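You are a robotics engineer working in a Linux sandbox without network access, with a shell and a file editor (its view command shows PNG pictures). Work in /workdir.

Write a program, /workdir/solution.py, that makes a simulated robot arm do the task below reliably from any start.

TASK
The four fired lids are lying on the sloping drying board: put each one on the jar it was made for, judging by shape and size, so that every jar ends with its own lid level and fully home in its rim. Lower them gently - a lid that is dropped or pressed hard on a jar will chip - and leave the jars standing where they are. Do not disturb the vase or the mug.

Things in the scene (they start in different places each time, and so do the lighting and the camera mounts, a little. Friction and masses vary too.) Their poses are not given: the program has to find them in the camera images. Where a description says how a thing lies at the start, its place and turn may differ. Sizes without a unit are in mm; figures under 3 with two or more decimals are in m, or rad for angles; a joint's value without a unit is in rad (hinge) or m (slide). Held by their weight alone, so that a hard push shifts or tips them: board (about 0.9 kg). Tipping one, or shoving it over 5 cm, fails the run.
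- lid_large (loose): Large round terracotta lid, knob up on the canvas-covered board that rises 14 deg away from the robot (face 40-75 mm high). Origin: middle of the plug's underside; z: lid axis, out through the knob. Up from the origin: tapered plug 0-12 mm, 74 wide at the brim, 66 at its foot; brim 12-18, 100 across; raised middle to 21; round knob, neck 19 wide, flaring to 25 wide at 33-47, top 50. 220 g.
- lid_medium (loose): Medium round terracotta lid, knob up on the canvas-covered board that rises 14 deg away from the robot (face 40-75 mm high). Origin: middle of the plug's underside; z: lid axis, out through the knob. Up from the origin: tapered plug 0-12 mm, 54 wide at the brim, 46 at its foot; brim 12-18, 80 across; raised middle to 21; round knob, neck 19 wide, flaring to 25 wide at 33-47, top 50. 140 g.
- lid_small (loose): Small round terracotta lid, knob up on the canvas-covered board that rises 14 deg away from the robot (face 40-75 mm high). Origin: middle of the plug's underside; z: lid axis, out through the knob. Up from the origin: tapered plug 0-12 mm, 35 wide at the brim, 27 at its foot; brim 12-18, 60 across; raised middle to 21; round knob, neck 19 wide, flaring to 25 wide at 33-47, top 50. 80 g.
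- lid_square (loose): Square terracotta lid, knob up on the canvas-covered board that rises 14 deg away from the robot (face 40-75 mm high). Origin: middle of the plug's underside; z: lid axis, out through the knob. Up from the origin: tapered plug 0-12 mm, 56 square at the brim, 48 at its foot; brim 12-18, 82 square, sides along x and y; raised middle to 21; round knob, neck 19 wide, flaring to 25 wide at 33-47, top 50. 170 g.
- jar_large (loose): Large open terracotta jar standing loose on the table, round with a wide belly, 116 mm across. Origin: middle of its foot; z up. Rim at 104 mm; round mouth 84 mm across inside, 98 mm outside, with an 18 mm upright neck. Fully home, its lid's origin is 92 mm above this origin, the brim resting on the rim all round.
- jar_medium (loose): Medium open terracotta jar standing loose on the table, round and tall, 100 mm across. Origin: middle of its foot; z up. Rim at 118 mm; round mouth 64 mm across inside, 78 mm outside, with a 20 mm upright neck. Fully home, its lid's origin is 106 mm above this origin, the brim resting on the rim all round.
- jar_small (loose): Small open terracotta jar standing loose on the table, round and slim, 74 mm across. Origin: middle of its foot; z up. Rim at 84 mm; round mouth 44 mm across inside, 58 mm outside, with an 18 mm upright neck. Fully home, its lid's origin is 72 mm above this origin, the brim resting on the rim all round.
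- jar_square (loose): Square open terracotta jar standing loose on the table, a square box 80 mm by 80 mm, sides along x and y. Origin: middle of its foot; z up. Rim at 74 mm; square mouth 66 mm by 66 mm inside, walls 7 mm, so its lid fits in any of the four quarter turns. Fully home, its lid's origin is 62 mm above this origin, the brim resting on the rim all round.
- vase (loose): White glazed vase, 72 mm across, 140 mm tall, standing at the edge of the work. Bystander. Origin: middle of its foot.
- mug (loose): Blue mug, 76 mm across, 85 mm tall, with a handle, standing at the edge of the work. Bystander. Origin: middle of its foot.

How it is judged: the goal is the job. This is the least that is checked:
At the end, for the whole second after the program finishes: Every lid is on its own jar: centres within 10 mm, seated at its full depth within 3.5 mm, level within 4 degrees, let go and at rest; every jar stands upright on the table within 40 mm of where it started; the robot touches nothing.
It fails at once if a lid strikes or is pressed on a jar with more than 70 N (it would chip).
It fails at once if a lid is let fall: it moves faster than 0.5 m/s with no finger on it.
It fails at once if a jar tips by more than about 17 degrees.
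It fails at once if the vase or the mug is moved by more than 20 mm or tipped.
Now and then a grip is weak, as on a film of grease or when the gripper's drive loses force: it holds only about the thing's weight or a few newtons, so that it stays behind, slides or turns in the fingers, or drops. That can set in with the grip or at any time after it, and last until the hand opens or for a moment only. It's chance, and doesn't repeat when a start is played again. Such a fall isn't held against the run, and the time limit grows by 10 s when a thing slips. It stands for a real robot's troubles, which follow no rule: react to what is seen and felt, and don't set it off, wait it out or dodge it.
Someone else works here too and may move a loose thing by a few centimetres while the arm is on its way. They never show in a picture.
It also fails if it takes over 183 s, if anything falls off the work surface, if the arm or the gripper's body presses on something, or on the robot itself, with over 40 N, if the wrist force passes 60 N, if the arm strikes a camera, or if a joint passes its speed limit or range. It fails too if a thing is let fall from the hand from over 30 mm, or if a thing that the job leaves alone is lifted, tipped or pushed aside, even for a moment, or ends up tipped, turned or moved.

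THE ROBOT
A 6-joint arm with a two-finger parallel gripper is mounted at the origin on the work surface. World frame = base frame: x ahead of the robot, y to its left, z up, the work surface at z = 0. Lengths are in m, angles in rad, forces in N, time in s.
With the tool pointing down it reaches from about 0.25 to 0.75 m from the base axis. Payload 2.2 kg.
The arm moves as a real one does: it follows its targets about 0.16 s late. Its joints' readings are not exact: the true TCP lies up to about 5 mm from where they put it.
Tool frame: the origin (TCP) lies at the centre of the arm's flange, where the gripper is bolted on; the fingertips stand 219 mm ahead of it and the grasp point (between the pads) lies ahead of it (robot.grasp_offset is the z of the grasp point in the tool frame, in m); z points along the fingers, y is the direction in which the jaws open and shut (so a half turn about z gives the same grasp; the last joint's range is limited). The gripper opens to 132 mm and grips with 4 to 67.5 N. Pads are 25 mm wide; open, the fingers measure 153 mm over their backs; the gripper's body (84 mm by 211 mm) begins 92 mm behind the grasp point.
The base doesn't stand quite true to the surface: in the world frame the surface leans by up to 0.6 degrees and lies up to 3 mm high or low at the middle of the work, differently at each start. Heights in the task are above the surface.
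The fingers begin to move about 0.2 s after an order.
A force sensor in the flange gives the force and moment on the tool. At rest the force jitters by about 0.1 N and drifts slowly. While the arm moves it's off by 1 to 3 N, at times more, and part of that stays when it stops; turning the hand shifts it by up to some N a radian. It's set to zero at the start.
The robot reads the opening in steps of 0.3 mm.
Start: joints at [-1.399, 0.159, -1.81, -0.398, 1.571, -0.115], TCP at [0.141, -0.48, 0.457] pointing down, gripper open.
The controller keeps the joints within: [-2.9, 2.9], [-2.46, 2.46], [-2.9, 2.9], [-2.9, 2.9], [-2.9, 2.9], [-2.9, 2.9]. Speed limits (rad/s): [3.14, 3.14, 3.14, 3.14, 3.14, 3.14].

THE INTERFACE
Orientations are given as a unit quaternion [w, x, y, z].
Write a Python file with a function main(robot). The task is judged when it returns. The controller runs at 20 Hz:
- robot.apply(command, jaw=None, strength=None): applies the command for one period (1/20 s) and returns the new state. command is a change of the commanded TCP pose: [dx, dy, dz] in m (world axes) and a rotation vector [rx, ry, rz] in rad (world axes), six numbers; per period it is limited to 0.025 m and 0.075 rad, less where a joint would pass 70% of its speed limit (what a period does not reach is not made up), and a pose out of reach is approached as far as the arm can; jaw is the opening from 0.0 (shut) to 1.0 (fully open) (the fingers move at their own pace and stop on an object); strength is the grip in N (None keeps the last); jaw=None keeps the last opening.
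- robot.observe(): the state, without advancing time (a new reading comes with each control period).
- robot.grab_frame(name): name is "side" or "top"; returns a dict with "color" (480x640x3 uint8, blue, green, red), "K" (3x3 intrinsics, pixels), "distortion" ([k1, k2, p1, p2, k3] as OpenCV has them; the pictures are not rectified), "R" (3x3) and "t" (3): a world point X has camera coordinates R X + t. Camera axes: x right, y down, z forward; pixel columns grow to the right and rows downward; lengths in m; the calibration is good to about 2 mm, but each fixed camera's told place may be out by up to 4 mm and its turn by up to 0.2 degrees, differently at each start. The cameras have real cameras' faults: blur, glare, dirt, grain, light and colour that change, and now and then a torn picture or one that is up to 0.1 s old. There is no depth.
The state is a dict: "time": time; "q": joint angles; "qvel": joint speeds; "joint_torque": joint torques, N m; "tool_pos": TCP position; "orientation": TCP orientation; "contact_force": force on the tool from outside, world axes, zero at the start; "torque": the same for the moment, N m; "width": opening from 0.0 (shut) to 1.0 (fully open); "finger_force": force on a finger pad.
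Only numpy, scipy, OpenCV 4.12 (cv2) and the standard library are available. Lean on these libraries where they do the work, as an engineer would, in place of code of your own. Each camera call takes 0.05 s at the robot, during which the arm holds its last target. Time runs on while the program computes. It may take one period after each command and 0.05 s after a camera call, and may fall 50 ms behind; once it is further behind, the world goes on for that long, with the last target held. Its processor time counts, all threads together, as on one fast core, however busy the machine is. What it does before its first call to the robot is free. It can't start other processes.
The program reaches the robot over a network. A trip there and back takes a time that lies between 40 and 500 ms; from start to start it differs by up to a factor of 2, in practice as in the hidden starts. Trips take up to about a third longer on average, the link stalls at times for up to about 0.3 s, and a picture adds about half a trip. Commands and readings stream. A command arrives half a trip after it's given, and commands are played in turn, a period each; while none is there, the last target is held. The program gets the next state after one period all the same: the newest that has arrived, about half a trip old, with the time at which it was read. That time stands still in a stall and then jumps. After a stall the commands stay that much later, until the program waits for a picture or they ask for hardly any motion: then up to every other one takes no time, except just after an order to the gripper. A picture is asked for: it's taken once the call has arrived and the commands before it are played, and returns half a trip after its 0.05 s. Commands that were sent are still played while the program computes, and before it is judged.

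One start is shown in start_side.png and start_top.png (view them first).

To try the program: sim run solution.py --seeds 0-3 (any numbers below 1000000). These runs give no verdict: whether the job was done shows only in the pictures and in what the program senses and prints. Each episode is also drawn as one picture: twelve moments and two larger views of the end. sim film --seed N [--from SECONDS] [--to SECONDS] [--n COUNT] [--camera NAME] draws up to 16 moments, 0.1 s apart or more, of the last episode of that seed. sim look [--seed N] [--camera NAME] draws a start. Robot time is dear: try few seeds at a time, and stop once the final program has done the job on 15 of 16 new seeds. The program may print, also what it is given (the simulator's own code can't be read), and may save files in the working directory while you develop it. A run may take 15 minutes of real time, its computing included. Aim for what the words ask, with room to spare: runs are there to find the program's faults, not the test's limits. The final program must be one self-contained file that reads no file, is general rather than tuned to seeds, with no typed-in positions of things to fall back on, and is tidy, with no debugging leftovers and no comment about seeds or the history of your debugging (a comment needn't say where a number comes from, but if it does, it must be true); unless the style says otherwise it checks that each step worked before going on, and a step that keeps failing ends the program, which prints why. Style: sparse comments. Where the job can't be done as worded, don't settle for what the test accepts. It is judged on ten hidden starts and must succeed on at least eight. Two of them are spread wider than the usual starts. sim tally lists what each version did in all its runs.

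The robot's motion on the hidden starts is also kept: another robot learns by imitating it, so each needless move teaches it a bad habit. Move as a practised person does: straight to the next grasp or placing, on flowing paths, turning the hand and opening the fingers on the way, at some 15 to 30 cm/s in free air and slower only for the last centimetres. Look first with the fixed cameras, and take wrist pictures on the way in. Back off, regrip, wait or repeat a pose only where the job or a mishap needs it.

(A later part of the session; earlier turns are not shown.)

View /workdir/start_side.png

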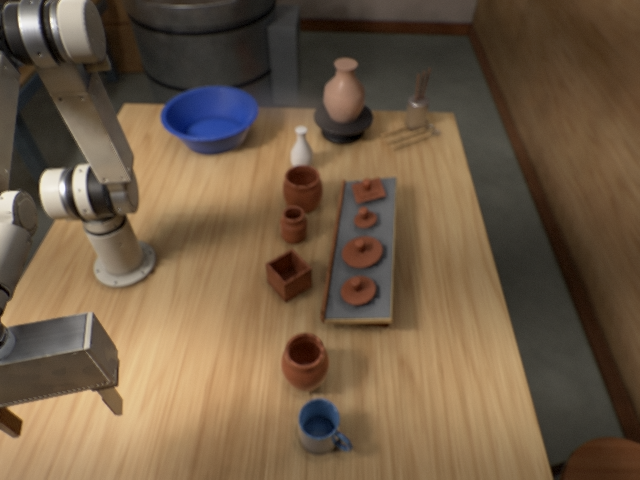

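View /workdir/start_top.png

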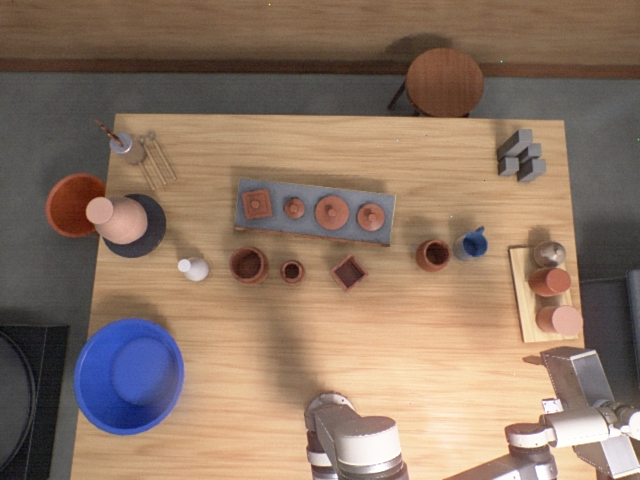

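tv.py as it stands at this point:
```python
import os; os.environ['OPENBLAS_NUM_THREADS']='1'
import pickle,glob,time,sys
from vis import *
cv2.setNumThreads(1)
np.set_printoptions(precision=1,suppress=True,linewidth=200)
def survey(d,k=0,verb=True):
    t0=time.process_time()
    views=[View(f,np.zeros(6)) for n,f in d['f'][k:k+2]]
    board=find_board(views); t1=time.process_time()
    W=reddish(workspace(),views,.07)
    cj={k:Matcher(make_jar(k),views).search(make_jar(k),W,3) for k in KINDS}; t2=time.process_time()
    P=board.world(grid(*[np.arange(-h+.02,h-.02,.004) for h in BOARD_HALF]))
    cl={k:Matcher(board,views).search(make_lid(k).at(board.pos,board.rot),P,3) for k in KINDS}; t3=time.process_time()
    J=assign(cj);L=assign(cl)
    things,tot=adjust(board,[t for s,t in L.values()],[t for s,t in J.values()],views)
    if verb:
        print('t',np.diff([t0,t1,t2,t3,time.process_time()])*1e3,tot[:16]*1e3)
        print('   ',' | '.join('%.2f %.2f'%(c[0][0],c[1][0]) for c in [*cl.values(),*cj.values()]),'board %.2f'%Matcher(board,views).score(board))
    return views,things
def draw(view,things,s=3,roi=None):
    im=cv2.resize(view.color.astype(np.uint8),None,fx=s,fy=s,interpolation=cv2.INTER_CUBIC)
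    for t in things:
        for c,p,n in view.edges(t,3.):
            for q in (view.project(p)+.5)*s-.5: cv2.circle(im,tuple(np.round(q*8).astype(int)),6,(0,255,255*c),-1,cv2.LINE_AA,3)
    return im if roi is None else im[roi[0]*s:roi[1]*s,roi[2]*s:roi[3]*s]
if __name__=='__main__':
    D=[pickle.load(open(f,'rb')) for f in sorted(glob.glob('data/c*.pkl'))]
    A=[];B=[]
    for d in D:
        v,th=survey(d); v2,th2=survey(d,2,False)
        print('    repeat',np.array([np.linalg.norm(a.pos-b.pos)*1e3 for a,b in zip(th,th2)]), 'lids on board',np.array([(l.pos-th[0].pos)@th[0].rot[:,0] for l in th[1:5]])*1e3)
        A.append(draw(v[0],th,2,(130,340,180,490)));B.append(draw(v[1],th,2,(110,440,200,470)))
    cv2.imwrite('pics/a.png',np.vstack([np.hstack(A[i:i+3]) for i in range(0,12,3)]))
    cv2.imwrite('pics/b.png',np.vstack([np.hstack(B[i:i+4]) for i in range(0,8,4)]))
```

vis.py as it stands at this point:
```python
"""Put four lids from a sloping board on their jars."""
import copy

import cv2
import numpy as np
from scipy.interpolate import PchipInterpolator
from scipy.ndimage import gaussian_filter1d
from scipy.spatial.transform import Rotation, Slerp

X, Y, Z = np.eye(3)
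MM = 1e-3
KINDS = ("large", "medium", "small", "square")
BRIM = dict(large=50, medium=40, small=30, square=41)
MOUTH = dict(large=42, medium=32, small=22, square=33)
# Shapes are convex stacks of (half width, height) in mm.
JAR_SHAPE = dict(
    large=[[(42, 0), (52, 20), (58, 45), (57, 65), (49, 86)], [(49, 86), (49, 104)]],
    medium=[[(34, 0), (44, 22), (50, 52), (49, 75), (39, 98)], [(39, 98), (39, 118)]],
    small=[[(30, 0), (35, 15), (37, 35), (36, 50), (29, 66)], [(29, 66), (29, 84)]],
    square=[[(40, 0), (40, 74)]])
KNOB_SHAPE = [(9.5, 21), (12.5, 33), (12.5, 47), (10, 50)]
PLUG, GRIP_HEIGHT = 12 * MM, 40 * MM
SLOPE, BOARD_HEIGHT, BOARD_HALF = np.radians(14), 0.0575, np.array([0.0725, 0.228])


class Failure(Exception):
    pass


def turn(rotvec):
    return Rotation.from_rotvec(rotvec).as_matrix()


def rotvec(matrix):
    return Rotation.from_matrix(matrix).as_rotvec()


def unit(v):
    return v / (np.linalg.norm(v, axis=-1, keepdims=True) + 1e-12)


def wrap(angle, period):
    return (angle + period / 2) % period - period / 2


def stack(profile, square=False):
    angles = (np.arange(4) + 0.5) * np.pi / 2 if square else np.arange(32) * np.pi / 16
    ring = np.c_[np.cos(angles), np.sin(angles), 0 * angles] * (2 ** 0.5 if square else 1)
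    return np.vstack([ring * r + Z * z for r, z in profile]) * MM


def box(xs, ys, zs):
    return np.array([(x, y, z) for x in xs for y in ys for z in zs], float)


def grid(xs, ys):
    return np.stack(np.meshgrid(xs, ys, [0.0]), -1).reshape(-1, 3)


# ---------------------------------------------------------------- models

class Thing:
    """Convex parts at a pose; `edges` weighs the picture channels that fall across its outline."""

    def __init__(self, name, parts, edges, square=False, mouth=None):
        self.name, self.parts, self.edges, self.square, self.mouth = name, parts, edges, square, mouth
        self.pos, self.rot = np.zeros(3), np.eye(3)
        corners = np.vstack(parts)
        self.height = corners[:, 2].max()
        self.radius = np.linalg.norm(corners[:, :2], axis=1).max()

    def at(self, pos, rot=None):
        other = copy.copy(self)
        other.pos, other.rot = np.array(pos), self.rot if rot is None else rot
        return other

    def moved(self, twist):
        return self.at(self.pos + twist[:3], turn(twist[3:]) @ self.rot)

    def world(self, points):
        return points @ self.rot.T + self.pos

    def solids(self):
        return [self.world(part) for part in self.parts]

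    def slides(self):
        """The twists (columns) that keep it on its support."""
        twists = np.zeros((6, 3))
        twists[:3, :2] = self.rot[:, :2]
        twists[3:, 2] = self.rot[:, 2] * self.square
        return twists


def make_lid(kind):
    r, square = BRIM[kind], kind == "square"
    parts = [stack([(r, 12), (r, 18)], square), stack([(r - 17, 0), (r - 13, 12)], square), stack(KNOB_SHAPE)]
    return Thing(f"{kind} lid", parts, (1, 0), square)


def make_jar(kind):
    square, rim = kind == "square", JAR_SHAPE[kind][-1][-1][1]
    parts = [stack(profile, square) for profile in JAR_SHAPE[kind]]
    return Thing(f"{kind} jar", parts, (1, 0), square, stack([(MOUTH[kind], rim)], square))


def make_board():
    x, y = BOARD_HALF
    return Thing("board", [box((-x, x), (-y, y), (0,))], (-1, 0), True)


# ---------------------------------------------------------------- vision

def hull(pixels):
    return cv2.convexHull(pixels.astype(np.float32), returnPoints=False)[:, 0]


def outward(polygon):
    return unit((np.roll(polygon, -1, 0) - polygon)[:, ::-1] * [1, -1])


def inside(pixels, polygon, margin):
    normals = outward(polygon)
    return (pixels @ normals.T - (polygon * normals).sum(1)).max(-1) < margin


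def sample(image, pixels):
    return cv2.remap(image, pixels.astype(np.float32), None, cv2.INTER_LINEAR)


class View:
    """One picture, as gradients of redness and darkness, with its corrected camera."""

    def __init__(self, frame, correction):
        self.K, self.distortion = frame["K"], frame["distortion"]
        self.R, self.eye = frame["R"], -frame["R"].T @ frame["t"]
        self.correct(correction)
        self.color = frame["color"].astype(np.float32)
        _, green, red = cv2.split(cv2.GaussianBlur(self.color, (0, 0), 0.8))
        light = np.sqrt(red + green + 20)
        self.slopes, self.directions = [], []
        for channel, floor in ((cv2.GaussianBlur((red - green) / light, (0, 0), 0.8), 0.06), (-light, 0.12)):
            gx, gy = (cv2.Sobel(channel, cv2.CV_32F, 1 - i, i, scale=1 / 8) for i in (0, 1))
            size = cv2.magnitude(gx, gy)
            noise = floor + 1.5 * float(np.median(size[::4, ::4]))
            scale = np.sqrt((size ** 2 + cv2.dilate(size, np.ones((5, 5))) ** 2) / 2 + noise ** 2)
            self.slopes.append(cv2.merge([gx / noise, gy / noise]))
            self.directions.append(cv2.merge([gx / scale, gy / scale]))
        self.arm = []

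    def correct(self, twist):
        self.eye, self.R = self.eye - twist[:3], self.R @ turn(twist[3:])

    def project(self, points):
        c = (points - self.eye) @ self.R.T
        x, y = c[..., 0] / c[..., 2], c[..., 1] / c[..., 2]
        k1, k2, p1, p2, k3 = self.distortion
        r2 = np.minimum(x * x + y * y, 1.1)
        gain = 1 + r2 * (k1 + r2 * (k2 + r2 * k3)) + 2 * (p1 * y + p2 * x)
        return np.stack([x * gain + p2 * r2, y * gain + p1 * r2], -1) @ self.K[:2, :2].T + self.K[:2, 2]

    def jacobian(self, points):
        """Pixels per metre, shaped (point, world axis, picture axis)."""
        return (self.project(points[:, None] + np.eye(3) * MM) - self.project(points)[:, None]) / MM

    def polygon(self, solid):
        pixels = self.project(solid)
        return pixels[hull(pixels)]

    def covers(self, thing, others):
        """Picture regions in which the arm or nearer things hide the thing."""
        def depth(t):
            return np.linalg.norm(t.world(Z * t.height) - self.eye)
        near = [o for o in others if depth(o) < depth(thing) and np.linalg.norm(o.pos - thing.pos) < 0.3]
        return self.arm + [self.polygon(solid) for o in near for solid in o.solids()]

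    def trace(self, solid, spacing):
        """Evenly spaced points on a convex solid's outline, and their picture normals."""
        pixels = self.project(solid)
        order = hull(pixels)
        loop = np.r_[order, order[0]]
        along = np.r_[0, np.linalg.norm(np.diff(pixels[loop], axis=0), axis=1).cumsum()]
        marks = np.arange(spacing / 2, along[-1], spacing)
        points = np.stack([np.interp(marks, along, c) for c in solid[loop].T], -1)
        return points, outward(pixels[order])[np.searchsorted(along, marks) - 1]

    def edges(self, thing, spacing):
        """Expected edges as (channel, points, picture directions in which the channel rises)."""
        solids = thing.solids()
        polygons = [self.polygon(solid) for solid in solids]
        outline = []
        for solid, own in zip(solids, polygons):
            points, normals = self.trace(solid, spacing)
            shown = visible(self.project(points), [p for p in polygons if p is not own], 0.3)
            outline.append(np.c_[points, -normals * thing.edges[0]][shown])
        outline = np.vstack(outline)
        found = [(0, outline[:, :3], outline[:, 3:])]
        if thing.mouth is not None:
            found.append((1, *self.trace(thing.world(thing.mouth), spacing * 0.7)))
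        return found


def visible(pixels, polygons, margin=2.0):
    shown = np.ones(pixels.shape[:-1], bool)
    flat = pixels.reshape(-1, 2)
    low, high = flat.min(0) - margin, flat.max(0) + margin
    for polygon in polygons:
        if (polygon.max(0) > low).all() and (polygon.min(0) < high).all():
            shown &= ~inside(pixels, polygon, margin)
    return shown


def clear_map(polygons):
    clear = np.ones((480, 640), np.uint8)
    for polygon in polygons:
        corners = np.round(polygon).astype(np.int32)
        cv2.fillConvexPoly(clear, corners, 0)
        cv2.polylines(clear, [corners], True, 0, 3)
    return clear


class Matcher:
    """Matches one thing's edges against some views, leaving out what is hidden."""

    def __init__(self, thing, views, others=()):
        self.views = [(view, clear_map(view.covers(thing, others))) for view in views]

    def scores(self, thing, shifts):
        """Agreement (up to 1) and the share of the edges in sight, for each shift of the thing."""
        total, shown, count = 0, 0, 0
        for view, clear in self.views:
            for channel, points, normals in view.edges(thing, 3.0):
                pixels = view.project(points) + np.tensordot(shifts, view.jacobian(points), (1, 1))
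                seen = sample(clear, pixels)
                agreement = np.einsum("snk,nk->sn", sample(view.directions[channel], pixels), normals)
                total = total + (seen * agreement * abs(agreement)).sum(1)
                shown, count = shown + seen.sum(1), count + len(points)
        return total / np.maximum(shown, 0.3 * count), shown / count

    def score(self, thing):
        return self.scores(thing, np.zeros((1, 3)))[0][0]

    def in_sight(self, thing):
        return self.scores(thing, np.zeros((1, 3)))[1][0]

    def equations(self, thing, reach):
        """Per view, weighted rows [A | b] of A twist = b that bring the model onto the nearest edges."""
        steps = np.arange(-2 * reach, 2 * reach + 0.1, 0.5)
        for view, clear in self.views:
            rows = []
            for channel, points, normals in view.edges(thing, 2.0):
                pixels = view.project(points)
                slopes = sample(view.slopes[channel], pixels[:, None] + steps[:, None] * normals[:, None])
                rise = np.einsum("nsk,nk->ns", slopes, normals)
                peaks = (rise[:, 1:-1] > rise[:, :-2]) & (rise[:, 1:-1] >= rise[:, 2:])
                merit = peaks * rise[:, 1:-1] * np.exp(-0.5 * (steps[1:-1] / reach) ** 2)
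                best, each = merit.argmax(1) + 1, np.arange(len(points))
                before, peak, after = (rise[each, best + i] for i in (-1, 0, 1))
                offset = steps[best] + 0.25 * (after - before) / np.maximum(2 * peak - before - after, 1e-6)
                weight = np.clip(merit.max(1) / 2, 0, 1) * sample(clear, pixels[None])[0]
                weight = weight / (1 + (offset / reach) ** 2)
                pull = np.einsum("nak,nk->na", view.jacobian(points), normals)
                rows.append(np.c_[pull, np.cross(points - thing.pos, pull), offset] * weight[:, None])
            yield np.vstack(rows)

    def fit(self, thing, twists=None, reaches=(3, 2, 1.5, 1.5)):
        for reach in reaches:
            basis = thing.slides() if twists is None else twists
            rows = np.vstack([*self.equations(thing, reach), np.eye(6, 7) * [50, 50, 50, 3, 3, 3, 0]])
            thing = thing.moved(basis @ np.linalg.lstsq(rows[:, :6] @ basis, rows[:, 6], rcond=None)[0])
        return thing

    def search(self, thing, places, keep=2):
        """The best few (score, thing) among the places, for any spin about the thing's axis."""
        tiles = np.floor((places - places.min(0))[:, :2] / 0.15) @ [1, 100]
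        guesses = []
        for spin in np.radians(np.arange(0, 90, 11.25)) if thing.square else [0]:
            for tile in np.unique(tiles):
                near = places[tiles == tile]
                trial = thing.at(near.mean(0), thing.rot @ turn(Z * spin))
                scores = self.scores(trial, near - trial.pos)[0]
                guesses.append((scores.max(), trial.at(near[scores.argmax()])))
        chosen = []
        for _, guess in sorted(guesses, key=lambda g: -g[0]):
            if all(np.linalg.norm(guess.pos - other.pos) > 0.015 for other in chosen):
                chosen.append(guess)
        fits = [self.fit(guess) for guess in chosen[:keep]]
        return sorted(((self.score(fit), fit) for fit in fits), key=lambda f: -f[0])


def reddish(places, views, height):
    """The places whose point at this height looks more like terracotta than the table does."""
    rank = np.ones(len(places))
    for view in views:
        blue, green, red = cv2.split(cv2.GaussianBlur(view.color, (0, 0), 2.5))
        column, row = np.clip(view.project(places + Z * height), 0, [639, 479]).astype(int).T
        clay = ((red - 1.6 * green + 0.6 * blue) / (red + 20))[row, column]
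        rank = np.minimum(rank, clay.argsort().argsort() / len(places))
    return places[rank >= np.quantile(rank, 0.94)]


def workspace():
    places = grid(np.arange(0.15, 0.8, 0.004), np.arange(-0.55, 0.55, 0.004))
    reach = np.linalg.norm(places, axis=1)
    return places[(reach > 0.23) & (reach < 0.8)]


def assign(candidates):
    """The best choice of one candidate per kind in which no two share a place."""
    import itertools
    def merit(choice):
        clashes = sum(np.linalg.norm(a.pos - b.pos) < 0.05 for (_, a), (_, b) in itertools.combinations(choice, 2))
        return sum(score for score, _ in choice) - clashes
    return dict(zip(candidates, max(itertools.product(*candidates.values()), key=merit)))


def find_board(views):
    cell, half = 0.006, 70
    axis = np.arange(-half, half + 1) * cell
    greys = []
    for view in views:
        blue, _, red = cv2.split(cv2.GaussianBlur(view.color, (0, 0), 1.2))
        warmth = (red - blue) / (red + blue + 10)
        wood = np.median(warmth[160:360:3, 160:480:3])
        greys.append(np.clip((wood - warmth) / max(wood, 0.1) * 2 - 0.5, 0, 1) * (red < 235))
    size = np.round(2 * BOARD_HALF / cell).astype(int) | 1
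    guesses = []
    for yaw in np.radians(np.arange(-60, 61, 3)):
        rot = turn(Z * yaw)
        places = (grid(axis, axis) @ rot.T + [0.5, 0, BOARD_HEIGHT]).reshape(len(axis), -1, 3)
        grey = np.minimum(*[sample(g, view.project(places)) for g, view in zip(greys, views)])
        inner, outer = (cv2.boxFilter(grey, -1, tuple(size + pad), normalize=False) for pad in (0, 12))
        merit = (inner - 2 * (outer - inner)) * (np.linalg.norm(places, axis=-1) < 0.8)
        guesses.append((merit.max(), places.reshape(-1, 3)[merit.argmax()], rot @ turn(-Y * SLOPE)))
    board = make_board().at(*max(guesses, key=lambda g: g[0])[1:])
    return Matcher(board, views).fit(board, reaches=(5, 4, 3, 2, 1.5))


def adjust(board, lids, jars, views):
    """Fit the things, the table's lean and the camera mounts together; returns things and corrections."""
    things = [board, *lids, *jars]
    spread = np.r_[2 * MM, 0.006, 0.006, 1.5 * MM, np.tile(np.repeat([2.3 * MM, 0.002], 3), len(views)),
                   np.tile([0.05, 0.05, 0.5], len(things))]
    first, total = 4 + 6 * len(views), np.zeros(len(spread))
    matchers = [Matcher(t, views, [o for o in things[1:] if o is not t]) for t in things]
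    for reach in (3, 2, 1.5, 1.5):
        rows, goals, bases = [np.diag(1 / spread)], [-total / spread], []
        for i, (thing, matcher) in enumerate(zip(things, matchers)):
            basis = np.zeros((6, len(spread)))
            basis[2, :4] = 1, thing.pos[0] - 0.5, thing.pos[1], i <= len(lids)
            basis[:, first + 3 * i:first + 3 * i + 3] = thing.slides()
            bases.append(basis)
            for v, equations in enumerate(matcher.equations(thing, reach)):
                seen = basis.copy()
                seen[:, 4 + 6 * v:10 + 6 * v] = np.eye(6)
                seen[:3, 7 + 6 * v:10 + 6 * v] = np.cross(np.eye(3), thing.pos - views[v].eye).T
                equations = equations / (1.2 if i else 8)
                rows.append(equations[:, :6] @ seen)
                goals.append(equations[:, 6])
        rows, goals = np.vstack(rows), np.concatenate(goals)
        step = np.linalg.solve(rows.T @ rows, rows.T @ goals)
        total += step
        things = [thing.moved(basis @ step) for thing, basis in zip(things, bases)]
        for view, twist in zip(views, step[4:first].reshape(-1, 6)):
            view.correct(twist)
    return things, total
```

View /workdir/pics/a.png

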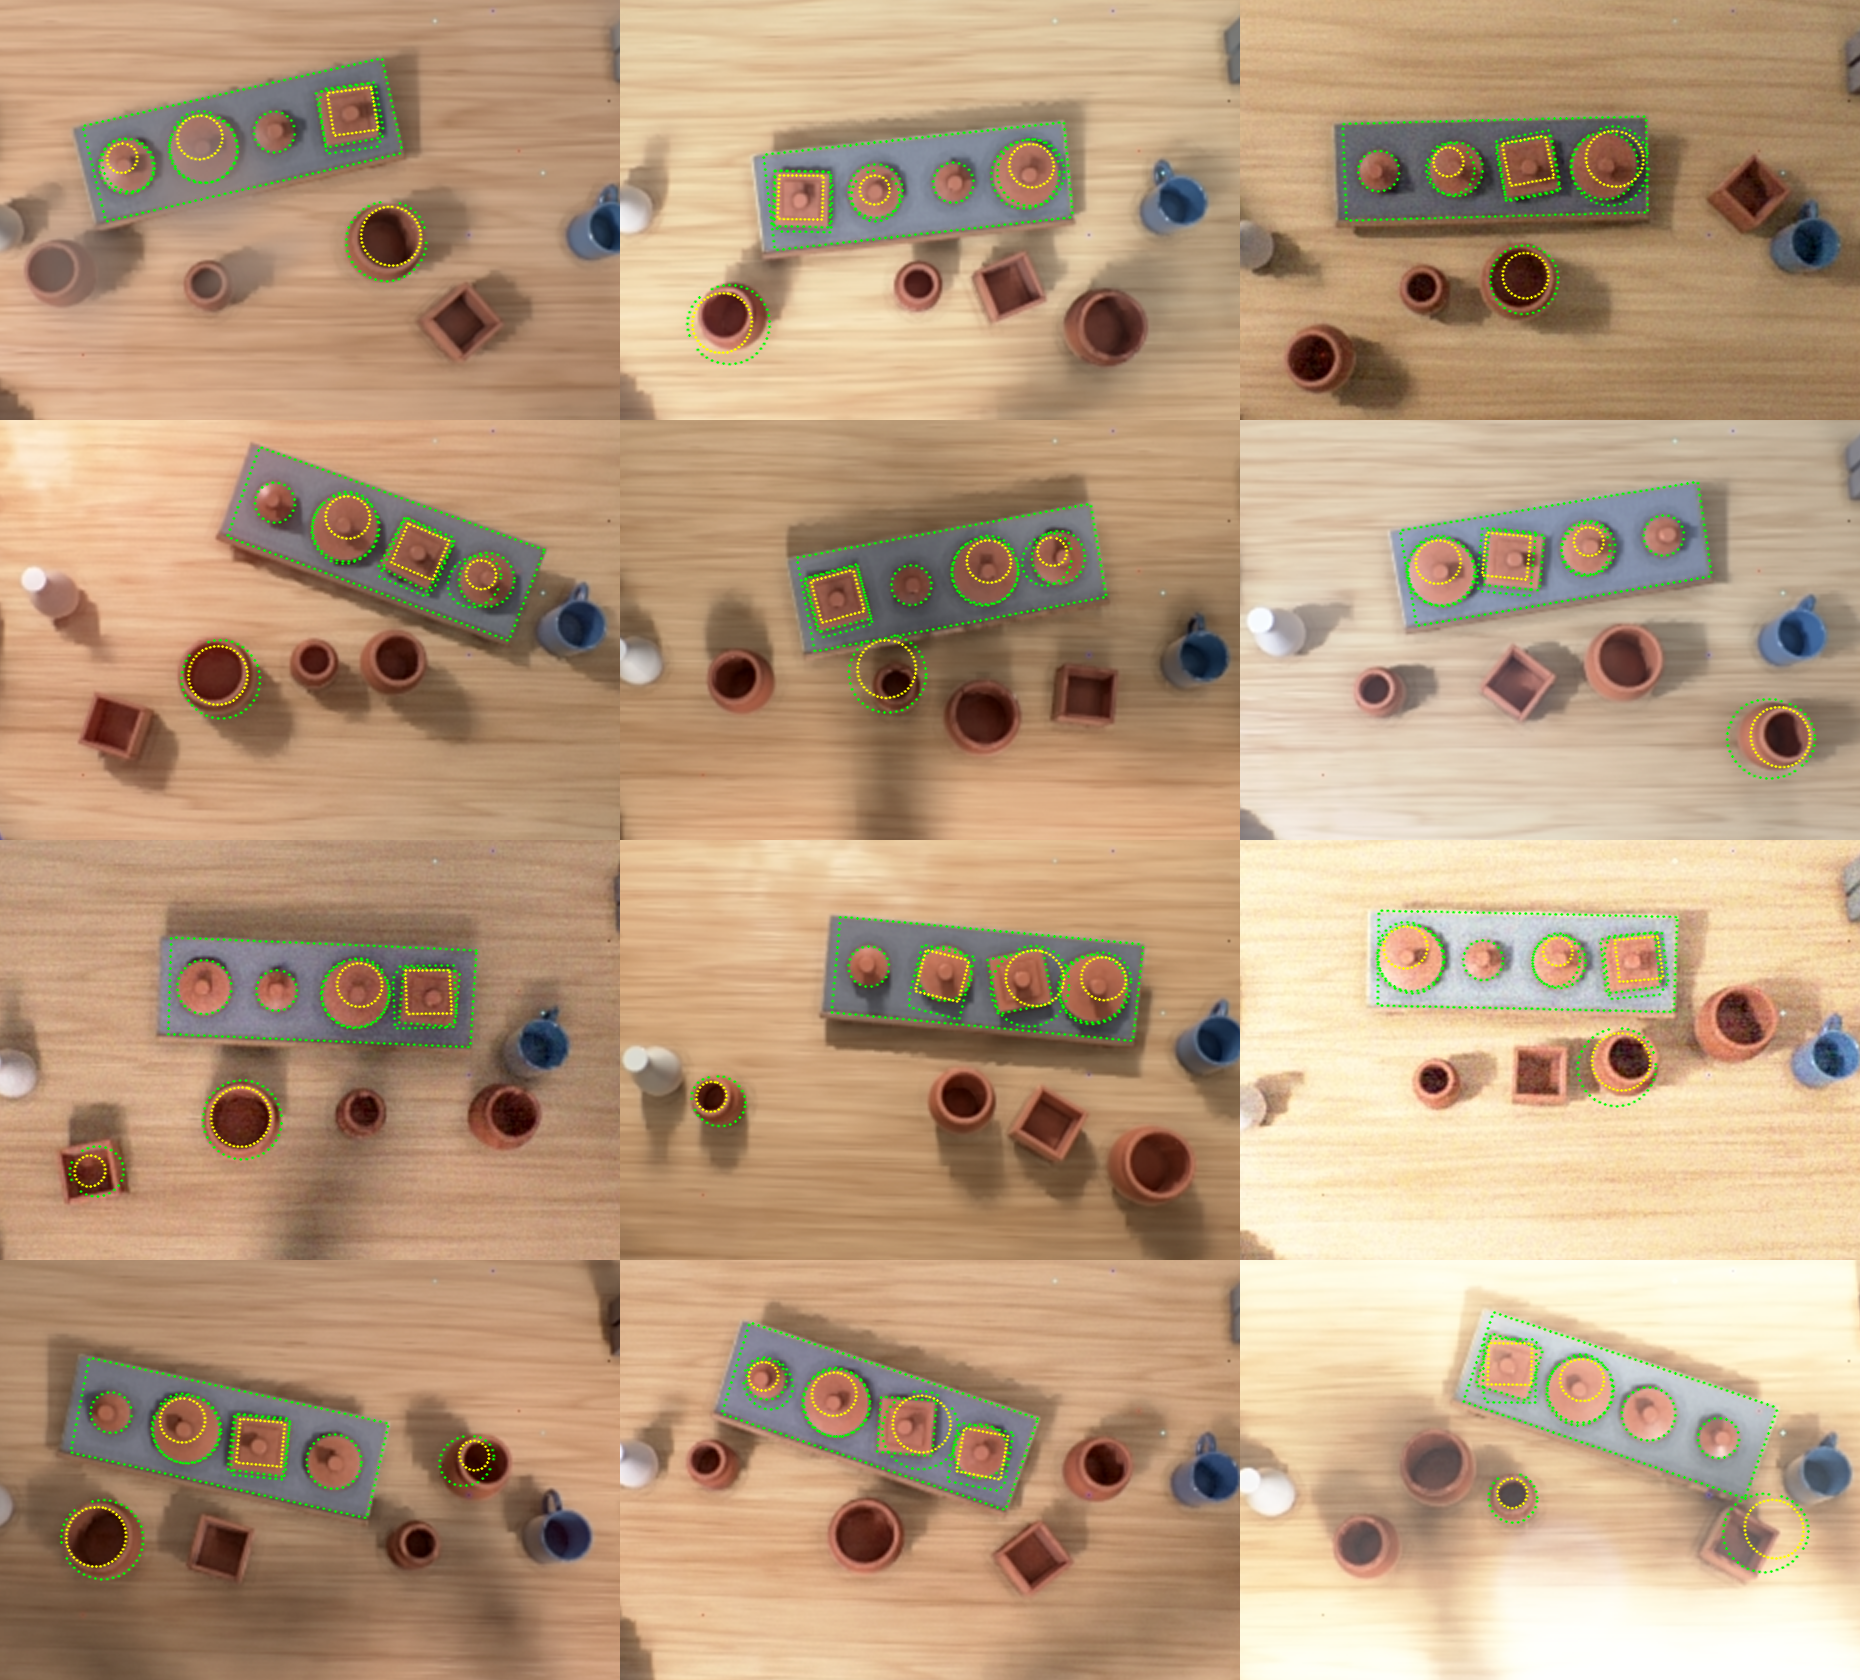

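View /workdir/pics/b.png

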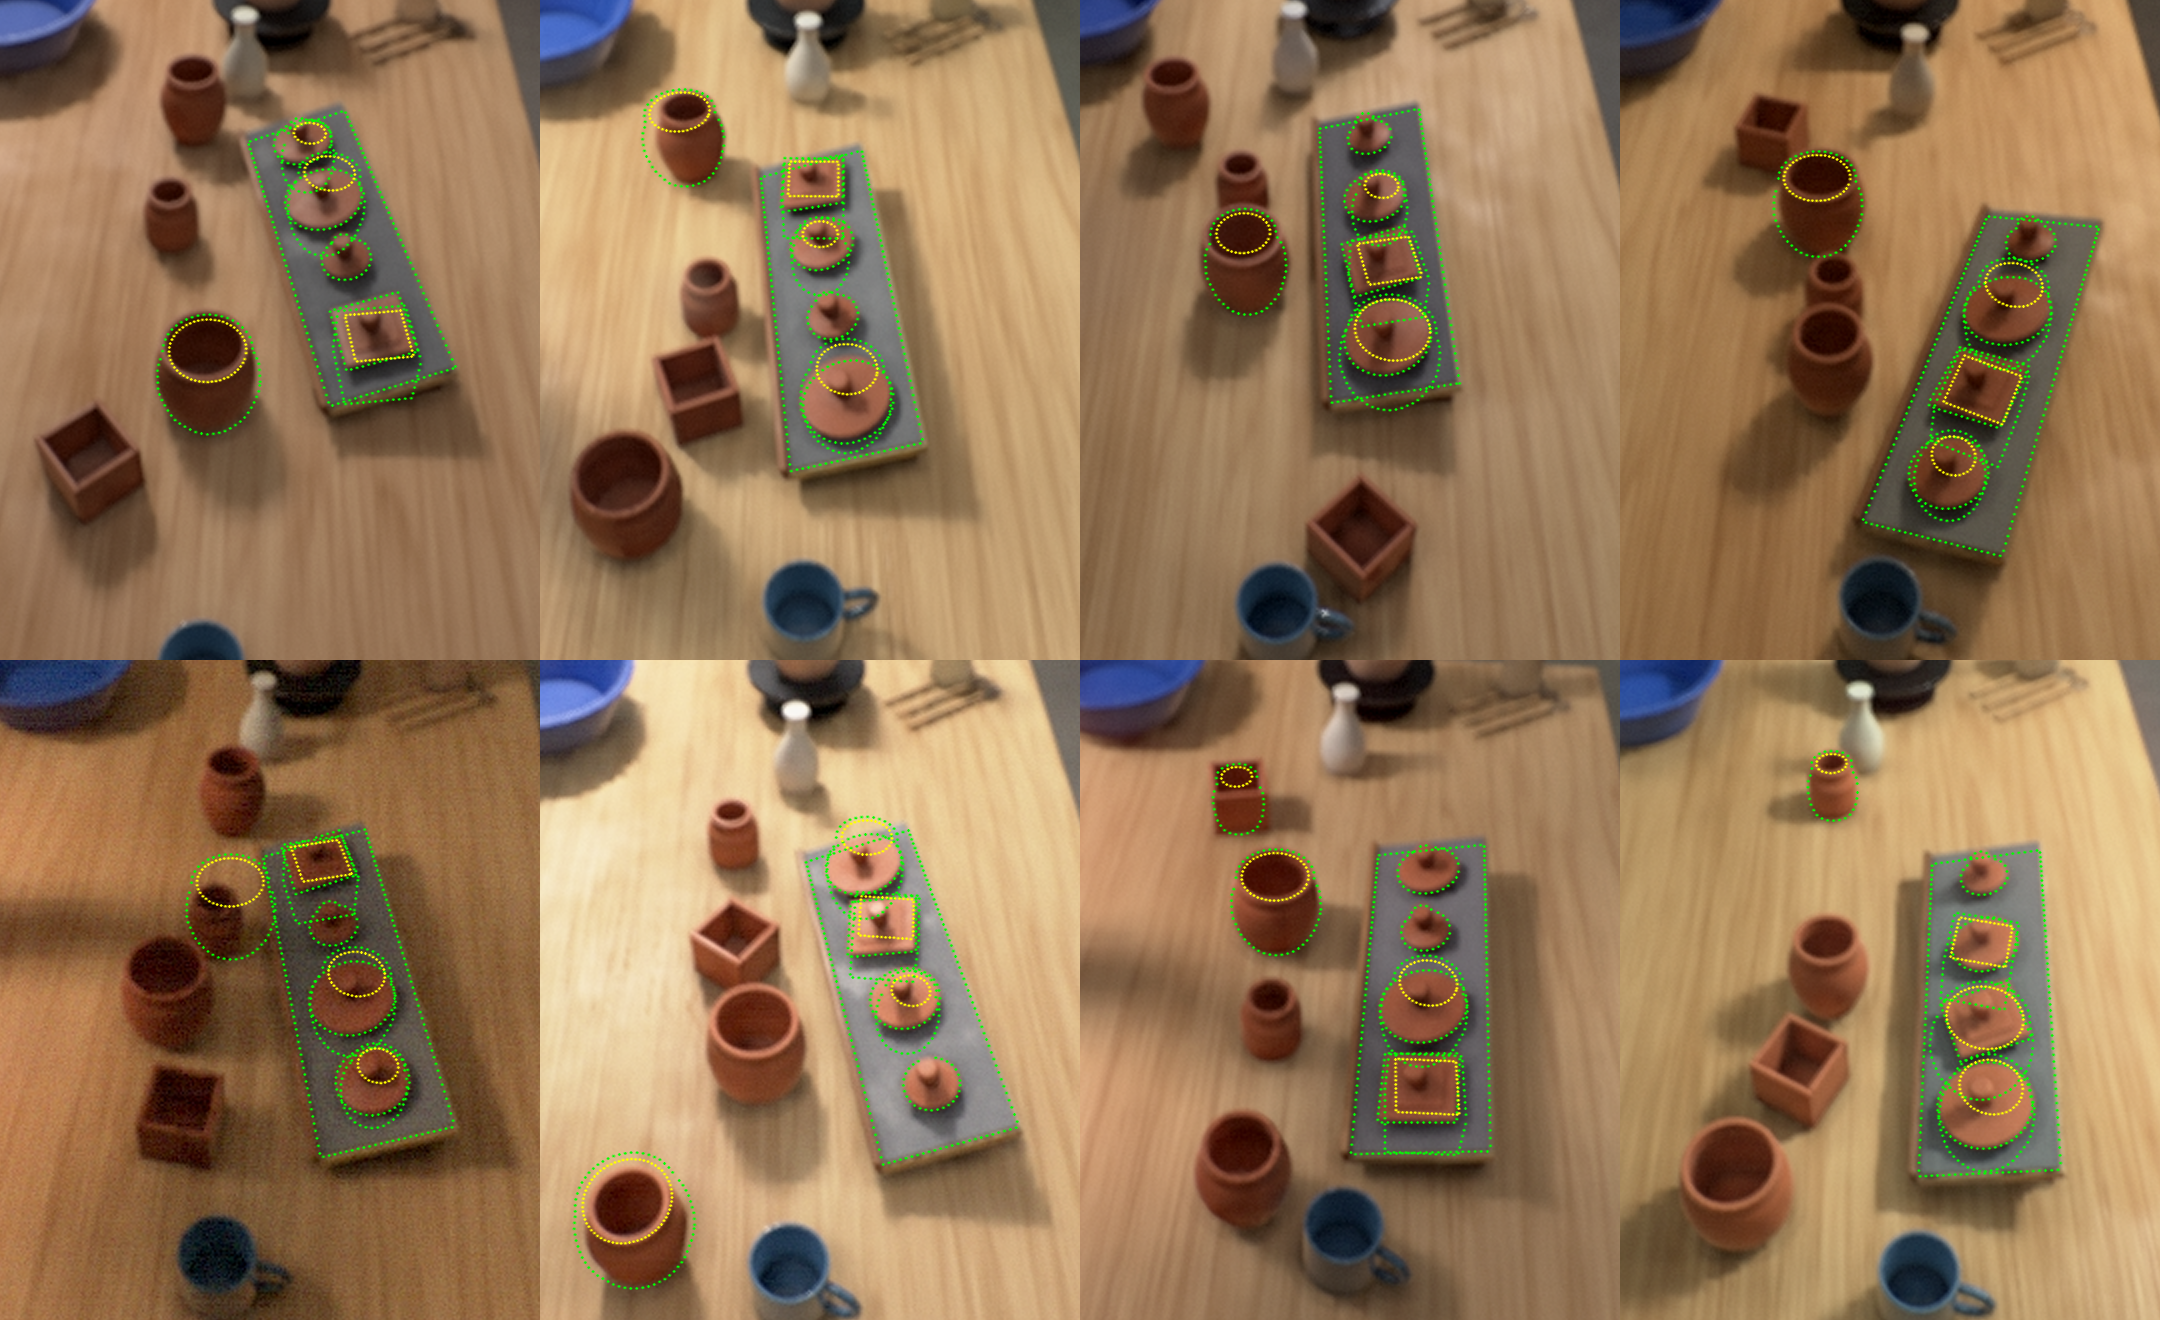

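```bash
cd /workdir; sed -i 's/(-light, 0.12)/(light, 0.12)/; s/redness and darkness/redness and brightness/; s/0.0725, 0.228/0.073, 0.235/' vis.py; python3 tv.py
cat > prof.py <<'E'
from tv import *
D=[pickle.load(open(f,'rb')) for f in sorted(glob.glob('data/c*.pkl'))]
res={}
st=np.arange(-3,3.01,.1)
for d in D:
    views,th=survey(d,0,False)
    for t in th:
        m=Matcher(t,views,[o for o in th[1:] if o is not t])
        for vi,(v,clear) in enumerate(m.views):
            for c,p,n in v.edges(t,1.):
                px=v.project(p)
                r=np.einsum('nsk,nk->ns',cv2.remap(v.slopes[c],(px[:,None]+st[:,None]*n[:,None]).astype('f4'),None,cv2.INTER_CUBIC),n)
                off=st[r.argmax(1)]*np.linalg.norm(p-v.eye,axis=1)/v.K[0,0]*1e3*(1 if c or t.name=='board' else -1)
                L=(p-t.pos)@t.rot
                z=L[:,2]*1e3
                if t.name=='board': z=np.where(abs(L[:,0])>BOARD_HALF[0]-1e-4,(L[:,0]>0)*10,20+(L[:,1]>0)*10)
                ok=sample(clear,px[None])[0]>0
                for zz,o in zip(z[ok],off[ok]): res.setdefault((t.name,vi,c),{}).setdefault(int(round(zz/8)*8),[]).append(o)
for k,v in res.items(): print(k,' '.join('%d:%.1f(%d)'%(z,np.median(o),len(o)) for z,o in sorted(v.items())))
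E
python3 prof.py
```

View /workdir/pics/b.png

```text
t [108.5 364.6 227.6  71.5] [-0.1  0.8  4.9  0.3  1.  -0.3  1.1 -0.1 -1.1 -0.6 -1.2  0.3 -1.3  0.6  0.8  1.4]
    0.78 0.46 | 0.80 0.43 | 0.83 0.41 | 0.80 0.38 | 0.67 0.21 | 0.38 0.36 | 0.62 0.30 | 0.62 0.27 board 0.84
    repeat [  2.4   2.    3.9   3.    2.5 477.6 308.5   3.8   2.9] lids on board [ 0.  -0.1  0.   0. ]
t [ 99.3 346.5 187.6  71.5] [-4.6  1.2  4.3 -1.6 -0.  -0.2 -2.8 -0.2 -0.3  0.6  0.9  0.3 -3.2 -1.7 -0.5 -1.2]
    0.72 0.46 | 0.72 0.42 | 0.68 0.37 | 0.61 0.37 | 0.64 0.38 | 0.66 0.37 | 0.60 0.37 | 0.55 0.35 board 0.81
    repeat [0.2 0.2 0.1 0.1 0.1 0.2 0.1 0.2 0.1] lids on board [ 0.4  0.2 -0.1  0.4]
t [ 93.3 366.6 197.   72.4] [-4.   3.1  2.2  1.5 -0.2 -1.6 -2.7 -1.6 -0.4 -1.2 -0.7  1.6 -2.6  0.4  0.3  1.4]
    0.89 0.51 | 0.90 0.37 | 0.85 0.42 | 0.80 0.43 | 0.71 0.29 | 0.69 0.41 | 0.63 0.32 | 0.73 0.28 board 0.79
    repeat [0.3 0.2 0.2 0.2 0.2 0.2 0.1 0.5 0.2] lids on board [-0.4  0.3  0.5 -0.4]
t [ 94.3 351.7 238.3  72.6] [-5.1  2.8 -5.3  0.7  0.2 -2.3 -3.1 -2.4 -0.2 -0.2 -0.5  2.5 -3.6 -1.3 -0.3  0.1]
    0.92 0.31 | 0.93 0.45 | 0.84 0.37 | 0.87 0.41 | 0.66 0.26 | 0.59 0.41 | 0.60 0.32 | 0.62 0.28 board 0.83
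    repeat [0.2 0.1 0.1 0.1 0.1 0.1 0.1 0.1 0.1] lids on board [-0.   0.4  0.3 -0. ]
t [ 87.5 305.6 223.2  71.9] [-3.3  1.   2.1 -0.8  0.2 -2.  -3.5 -1.7 -0.6 -1.3  0.3  2.1 -0.9  0.3 -0.1  0.8]
    0.90 0.44 | 0.89 0.47 | 0.88 0.36 | 0.81 0.39 | 0.66 0.30 | 0.60 0.44 | 0.57 0.30 | 0.63 0.25 board 0.76
    repeat [0.2 0.2 0.3 0.2 0.1 0.4 0.2 0.2 0.1] lids on board [ 0.   0.4 -0.3 -0.2]
t [ 94.2 327.4 207.9  70.4] [-4.8  2.3 11.7  0.1  0.4 -2.1 -3.1 -1.5  0.4 -0.4 -0.5  2.2 -3.3  0.1 -0.4  0.8]
    0.87 0.43 | 0.93 0.42 | 0.92 0.41 | 0.80 0.42 | 0.72 0.25 | 0.67 0.36 | 0.78 0.30 | 0.69 0.28 board 0.74
    repeat [0.1 0.1 0.1 0.1 0.1 0.1 0.1 0.  0.1] lids on board [0.5 0.3 0.4 0.2]
t [ 95.7 368.2 187.9  69.9] [-3.5  1.4  0.9  0.3 -0.3 -3.  -2.2 -2.8 -0.2  1.2  0.2  3.  -2.5  0.7 -0.2 -1.7]
    0.88 0.32 | 0.86 0.40 | 0.85 0.44 | 0.80 0.41 | 0.68 0.31 | 0.61 0.45 | 0.68 0.34 | 0.58 0.26 board 0.77
    repeat [0.5 0.4 0.4 0.4 0.3 0.2 0.2 0.2 0.2] lids on board [ 0.3  0.3 -0.   0.1]
t [103.4 357.5 194.4  69.7] [-3.8  6.1  5.9  0.3  0.6 -2.5 -2.8 -1.8 -0.7 -0.  -0.8  2.6 -2.2  0.7  0.1 -0.1]
    0.91 0.44 | 0.91 0.36 | 0.88 0.42 | 0.84 0.42 | 0.80 0.31 | 0.71 0.43 | 0.75 0.32 | 0.73 0.30 board 0.86
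    repeat [0.1 0.1 0.  0.1 0.1 0.1 0.1 0.1 0.1] lids on board [-0.2  0.2  0.6 -0.2]
t [ 97.5 299.7 200.5  72.2] [-3.3 -7.1  5.  -1.3  2.5 -2.7 -1.3 -1.4 -2.  -1.  -1.6  2.7 -3.  -0.9  1.8  1.4]
    0.69 0.41 | 0.79 0.43 | 0.72 0.40 | 0.74 0.39 | 0.65 0.21 | 0.45 0.34 | 0.56 0.26 | 0.48 0.21 board 0.53
    repeat [0.3 0.1 0.3 0.2 0.5 0.5 0.3 0.2 0.4] lids on board [-0.4 -0.5 -0.6 -0.1]
t [105.8 385.4 237.9  71.7] [-4.6  0.9  3.  -0.8  0.7 -2.2 -1.5 -1.6 -1.  -0.7 -0.2  2.2 -4.6 -1.5  0.6  0.4]
    0.89 0.33 | 0.89 0.48 | 0.85 0.42 | 0.83 0.43 | 0.70 0.27 | 0.74 0.47 | 0.75 0.30 | 0.66 0.29 board 0.78
    repeat [0.1 0.1 0.2 0.2 0.2 0.1 0.1 0.2 0.1] lids on board [0.3 0.2 0.2 0.1]
t [105.  334.1 235.1  73.7] [-2.2 -4.2  4.2  0.7  0.2 -3.1 -1.6 -2.5 -0.7 -0.3 -0.6  3.2 -1.4  1.1  1.5 -0.1]
    0.74 0.33 | 0.76 0.45 | 0.76 0.40 | 0.67 0.41 | 0.57 0.27 | 0.62 0.42 | 0.54 0.23 | 0.24 0.23 board 0.84
    repeat [ 0.2  0.1  0.2  0.1  0.1  0.1  0.2 14.6  0.4] lids on board [ 0.1  0.2 -0.5  0.2]
t [ 95.7 306.9 229.1  69.9] [-3.1  1.5  1.3 -0.  -1.1 -1.4 -2.5 -1.5  0.6 -0.6  1.1  1.5 -1.6  0.2 -1.  -0.3]
    0.88 0.43 | 0.88 0.51 | 0.84 0.44 | 0.81 0.40 | 0.68 0.32 | 0.63 0.37 | 0.63 0.34 | 0.63 0.29 board 0.81
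    repeat [1.1 1.4 1.1 1.  1.5 0.7 1.2 0.4 0.6] lids on board [ 0.  -0.  -0.5 -0.4]
('board', 0, 0) 0:-0.3(1847) 8:0.0(1861) 16:-0.3(575) 32:3.7(576)
('board', 1, 0) 0:0.9(1811) 8:0.3(1849) 16:1.2(775) 32:2.6(622)
('large lid', 0, 0) 8:1.2(267) 16:1.2(994)
('large lid', 1, 0) 8:0.6(365) 16:0.5(1041)
('medium lid', 0, 0) 8:1.2(182) 16:0.9(828)
('medium lid', 1, 0) 8:0.5(312) 16:0.3(803) 48:-0.0(21)
('small lid', 0, 0) 8:-0.0(158) 16:0.3(598)
('small lid', 1, 0) 8:-0.0(230) 16:-0.2(485) 40:-0.6(6) 48:-0.0(143)
('square lid', 0, 0) 8:1.2(307) 16:1.2(1010)
('square lid', 1, 0) 8:0.7(406) 16:0.7(1055) 48:-0.5(13)
('large jar', 0, 0) 16:-0.3(43) 24:0.6(1) 32:-2.1(6) 48:-1.8(688) 56:-1.2(17) 64:-1.2(455) 104:-0.6(214)
('large jar', 0, 1) 104:-0.9(1581)
('large jar', 1, 0) 0:0.7(225) 8:1.3(30) 16:0.9(261) 24:-0.0(42) 32:-0.3(46) 40:-1.2(44) 48:-2.4(259) 56:-2.4(48) 64:-1.5(220) 72:0.4(18) 80:1.2(2) 96:0.3(11) 104:-0.9(698)
('large jar', 1, 1) 104:-0.8(1706)
('medium jar', 0, 0) 24:-2.8(91) 32:-1.9(4) 40:-2.5(5) 48:-2.2(4) 56:-2.5(544) 64:-1.8(17) 72:-1.5(379) 120:-0.9(172)
('medium jar', 0, 1) 120:-1.2(1213)
('medium jar', 1, 0) 0:-3.0(192) 8:-3.2(25) 16:-4.3(28) 24:-3.2(294) 32:-3.9(42) 40:-3.9(46) 48:-3.9(42) 56:-3.0(206) 64:-2.0(45) 72:-1.7(267) 80:-1.8(25) 88:-1.9(12) 104:-0.4(4) 112:-0.5(18) 120:-1.4(576)
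('medium jar', 1, 1) 120:-0.8(1369)
('small jar', 0, 0) 16:-0.0(112) 24:-0.9(5) 32:-1.2(376) 40:-0.3(13) 48:0.3(285) 80:-1.0(30)
('small jar', 0, 1) 80:-1.4(745)
('small jar', 1, 0) 0:0.6(231) 8:1.4(33) 16:-0.0(111) 24:-1.5(46) 32:-2.9(92) 40:-2.4(49) 48:-1.2(153) 56:-0.0(18) 64:1.7(1) 72:0.9(5) 80:-1.5(389)
('small jar', 1, 1) 80:-1.8(750)
('square jar', 0, 0) 0:-0.3(547) 8:-1.6(15) 16:-1.1(12) 24:-1.6(16) 32:-0.9(9) 40:-1.4(16) 48:-1.1(12) 56:-1.1(14) 64:-1.2(14) 72:0.3(743)
('square jar', 0, 1) 72:-0.6(1543)
('square jar', 1, 0) 0:-1.4(629) 8:-1.8(43) 16:-1.8(44) 24:-1.5(47) 32:-1.7(49) 40:-1.8(47) 48:-1.8(46) 56:-1.5(46) 64:-1.4(45) 72:-1.1(776)
('square jar', 1, 1) 72:-0.6(1725)
```

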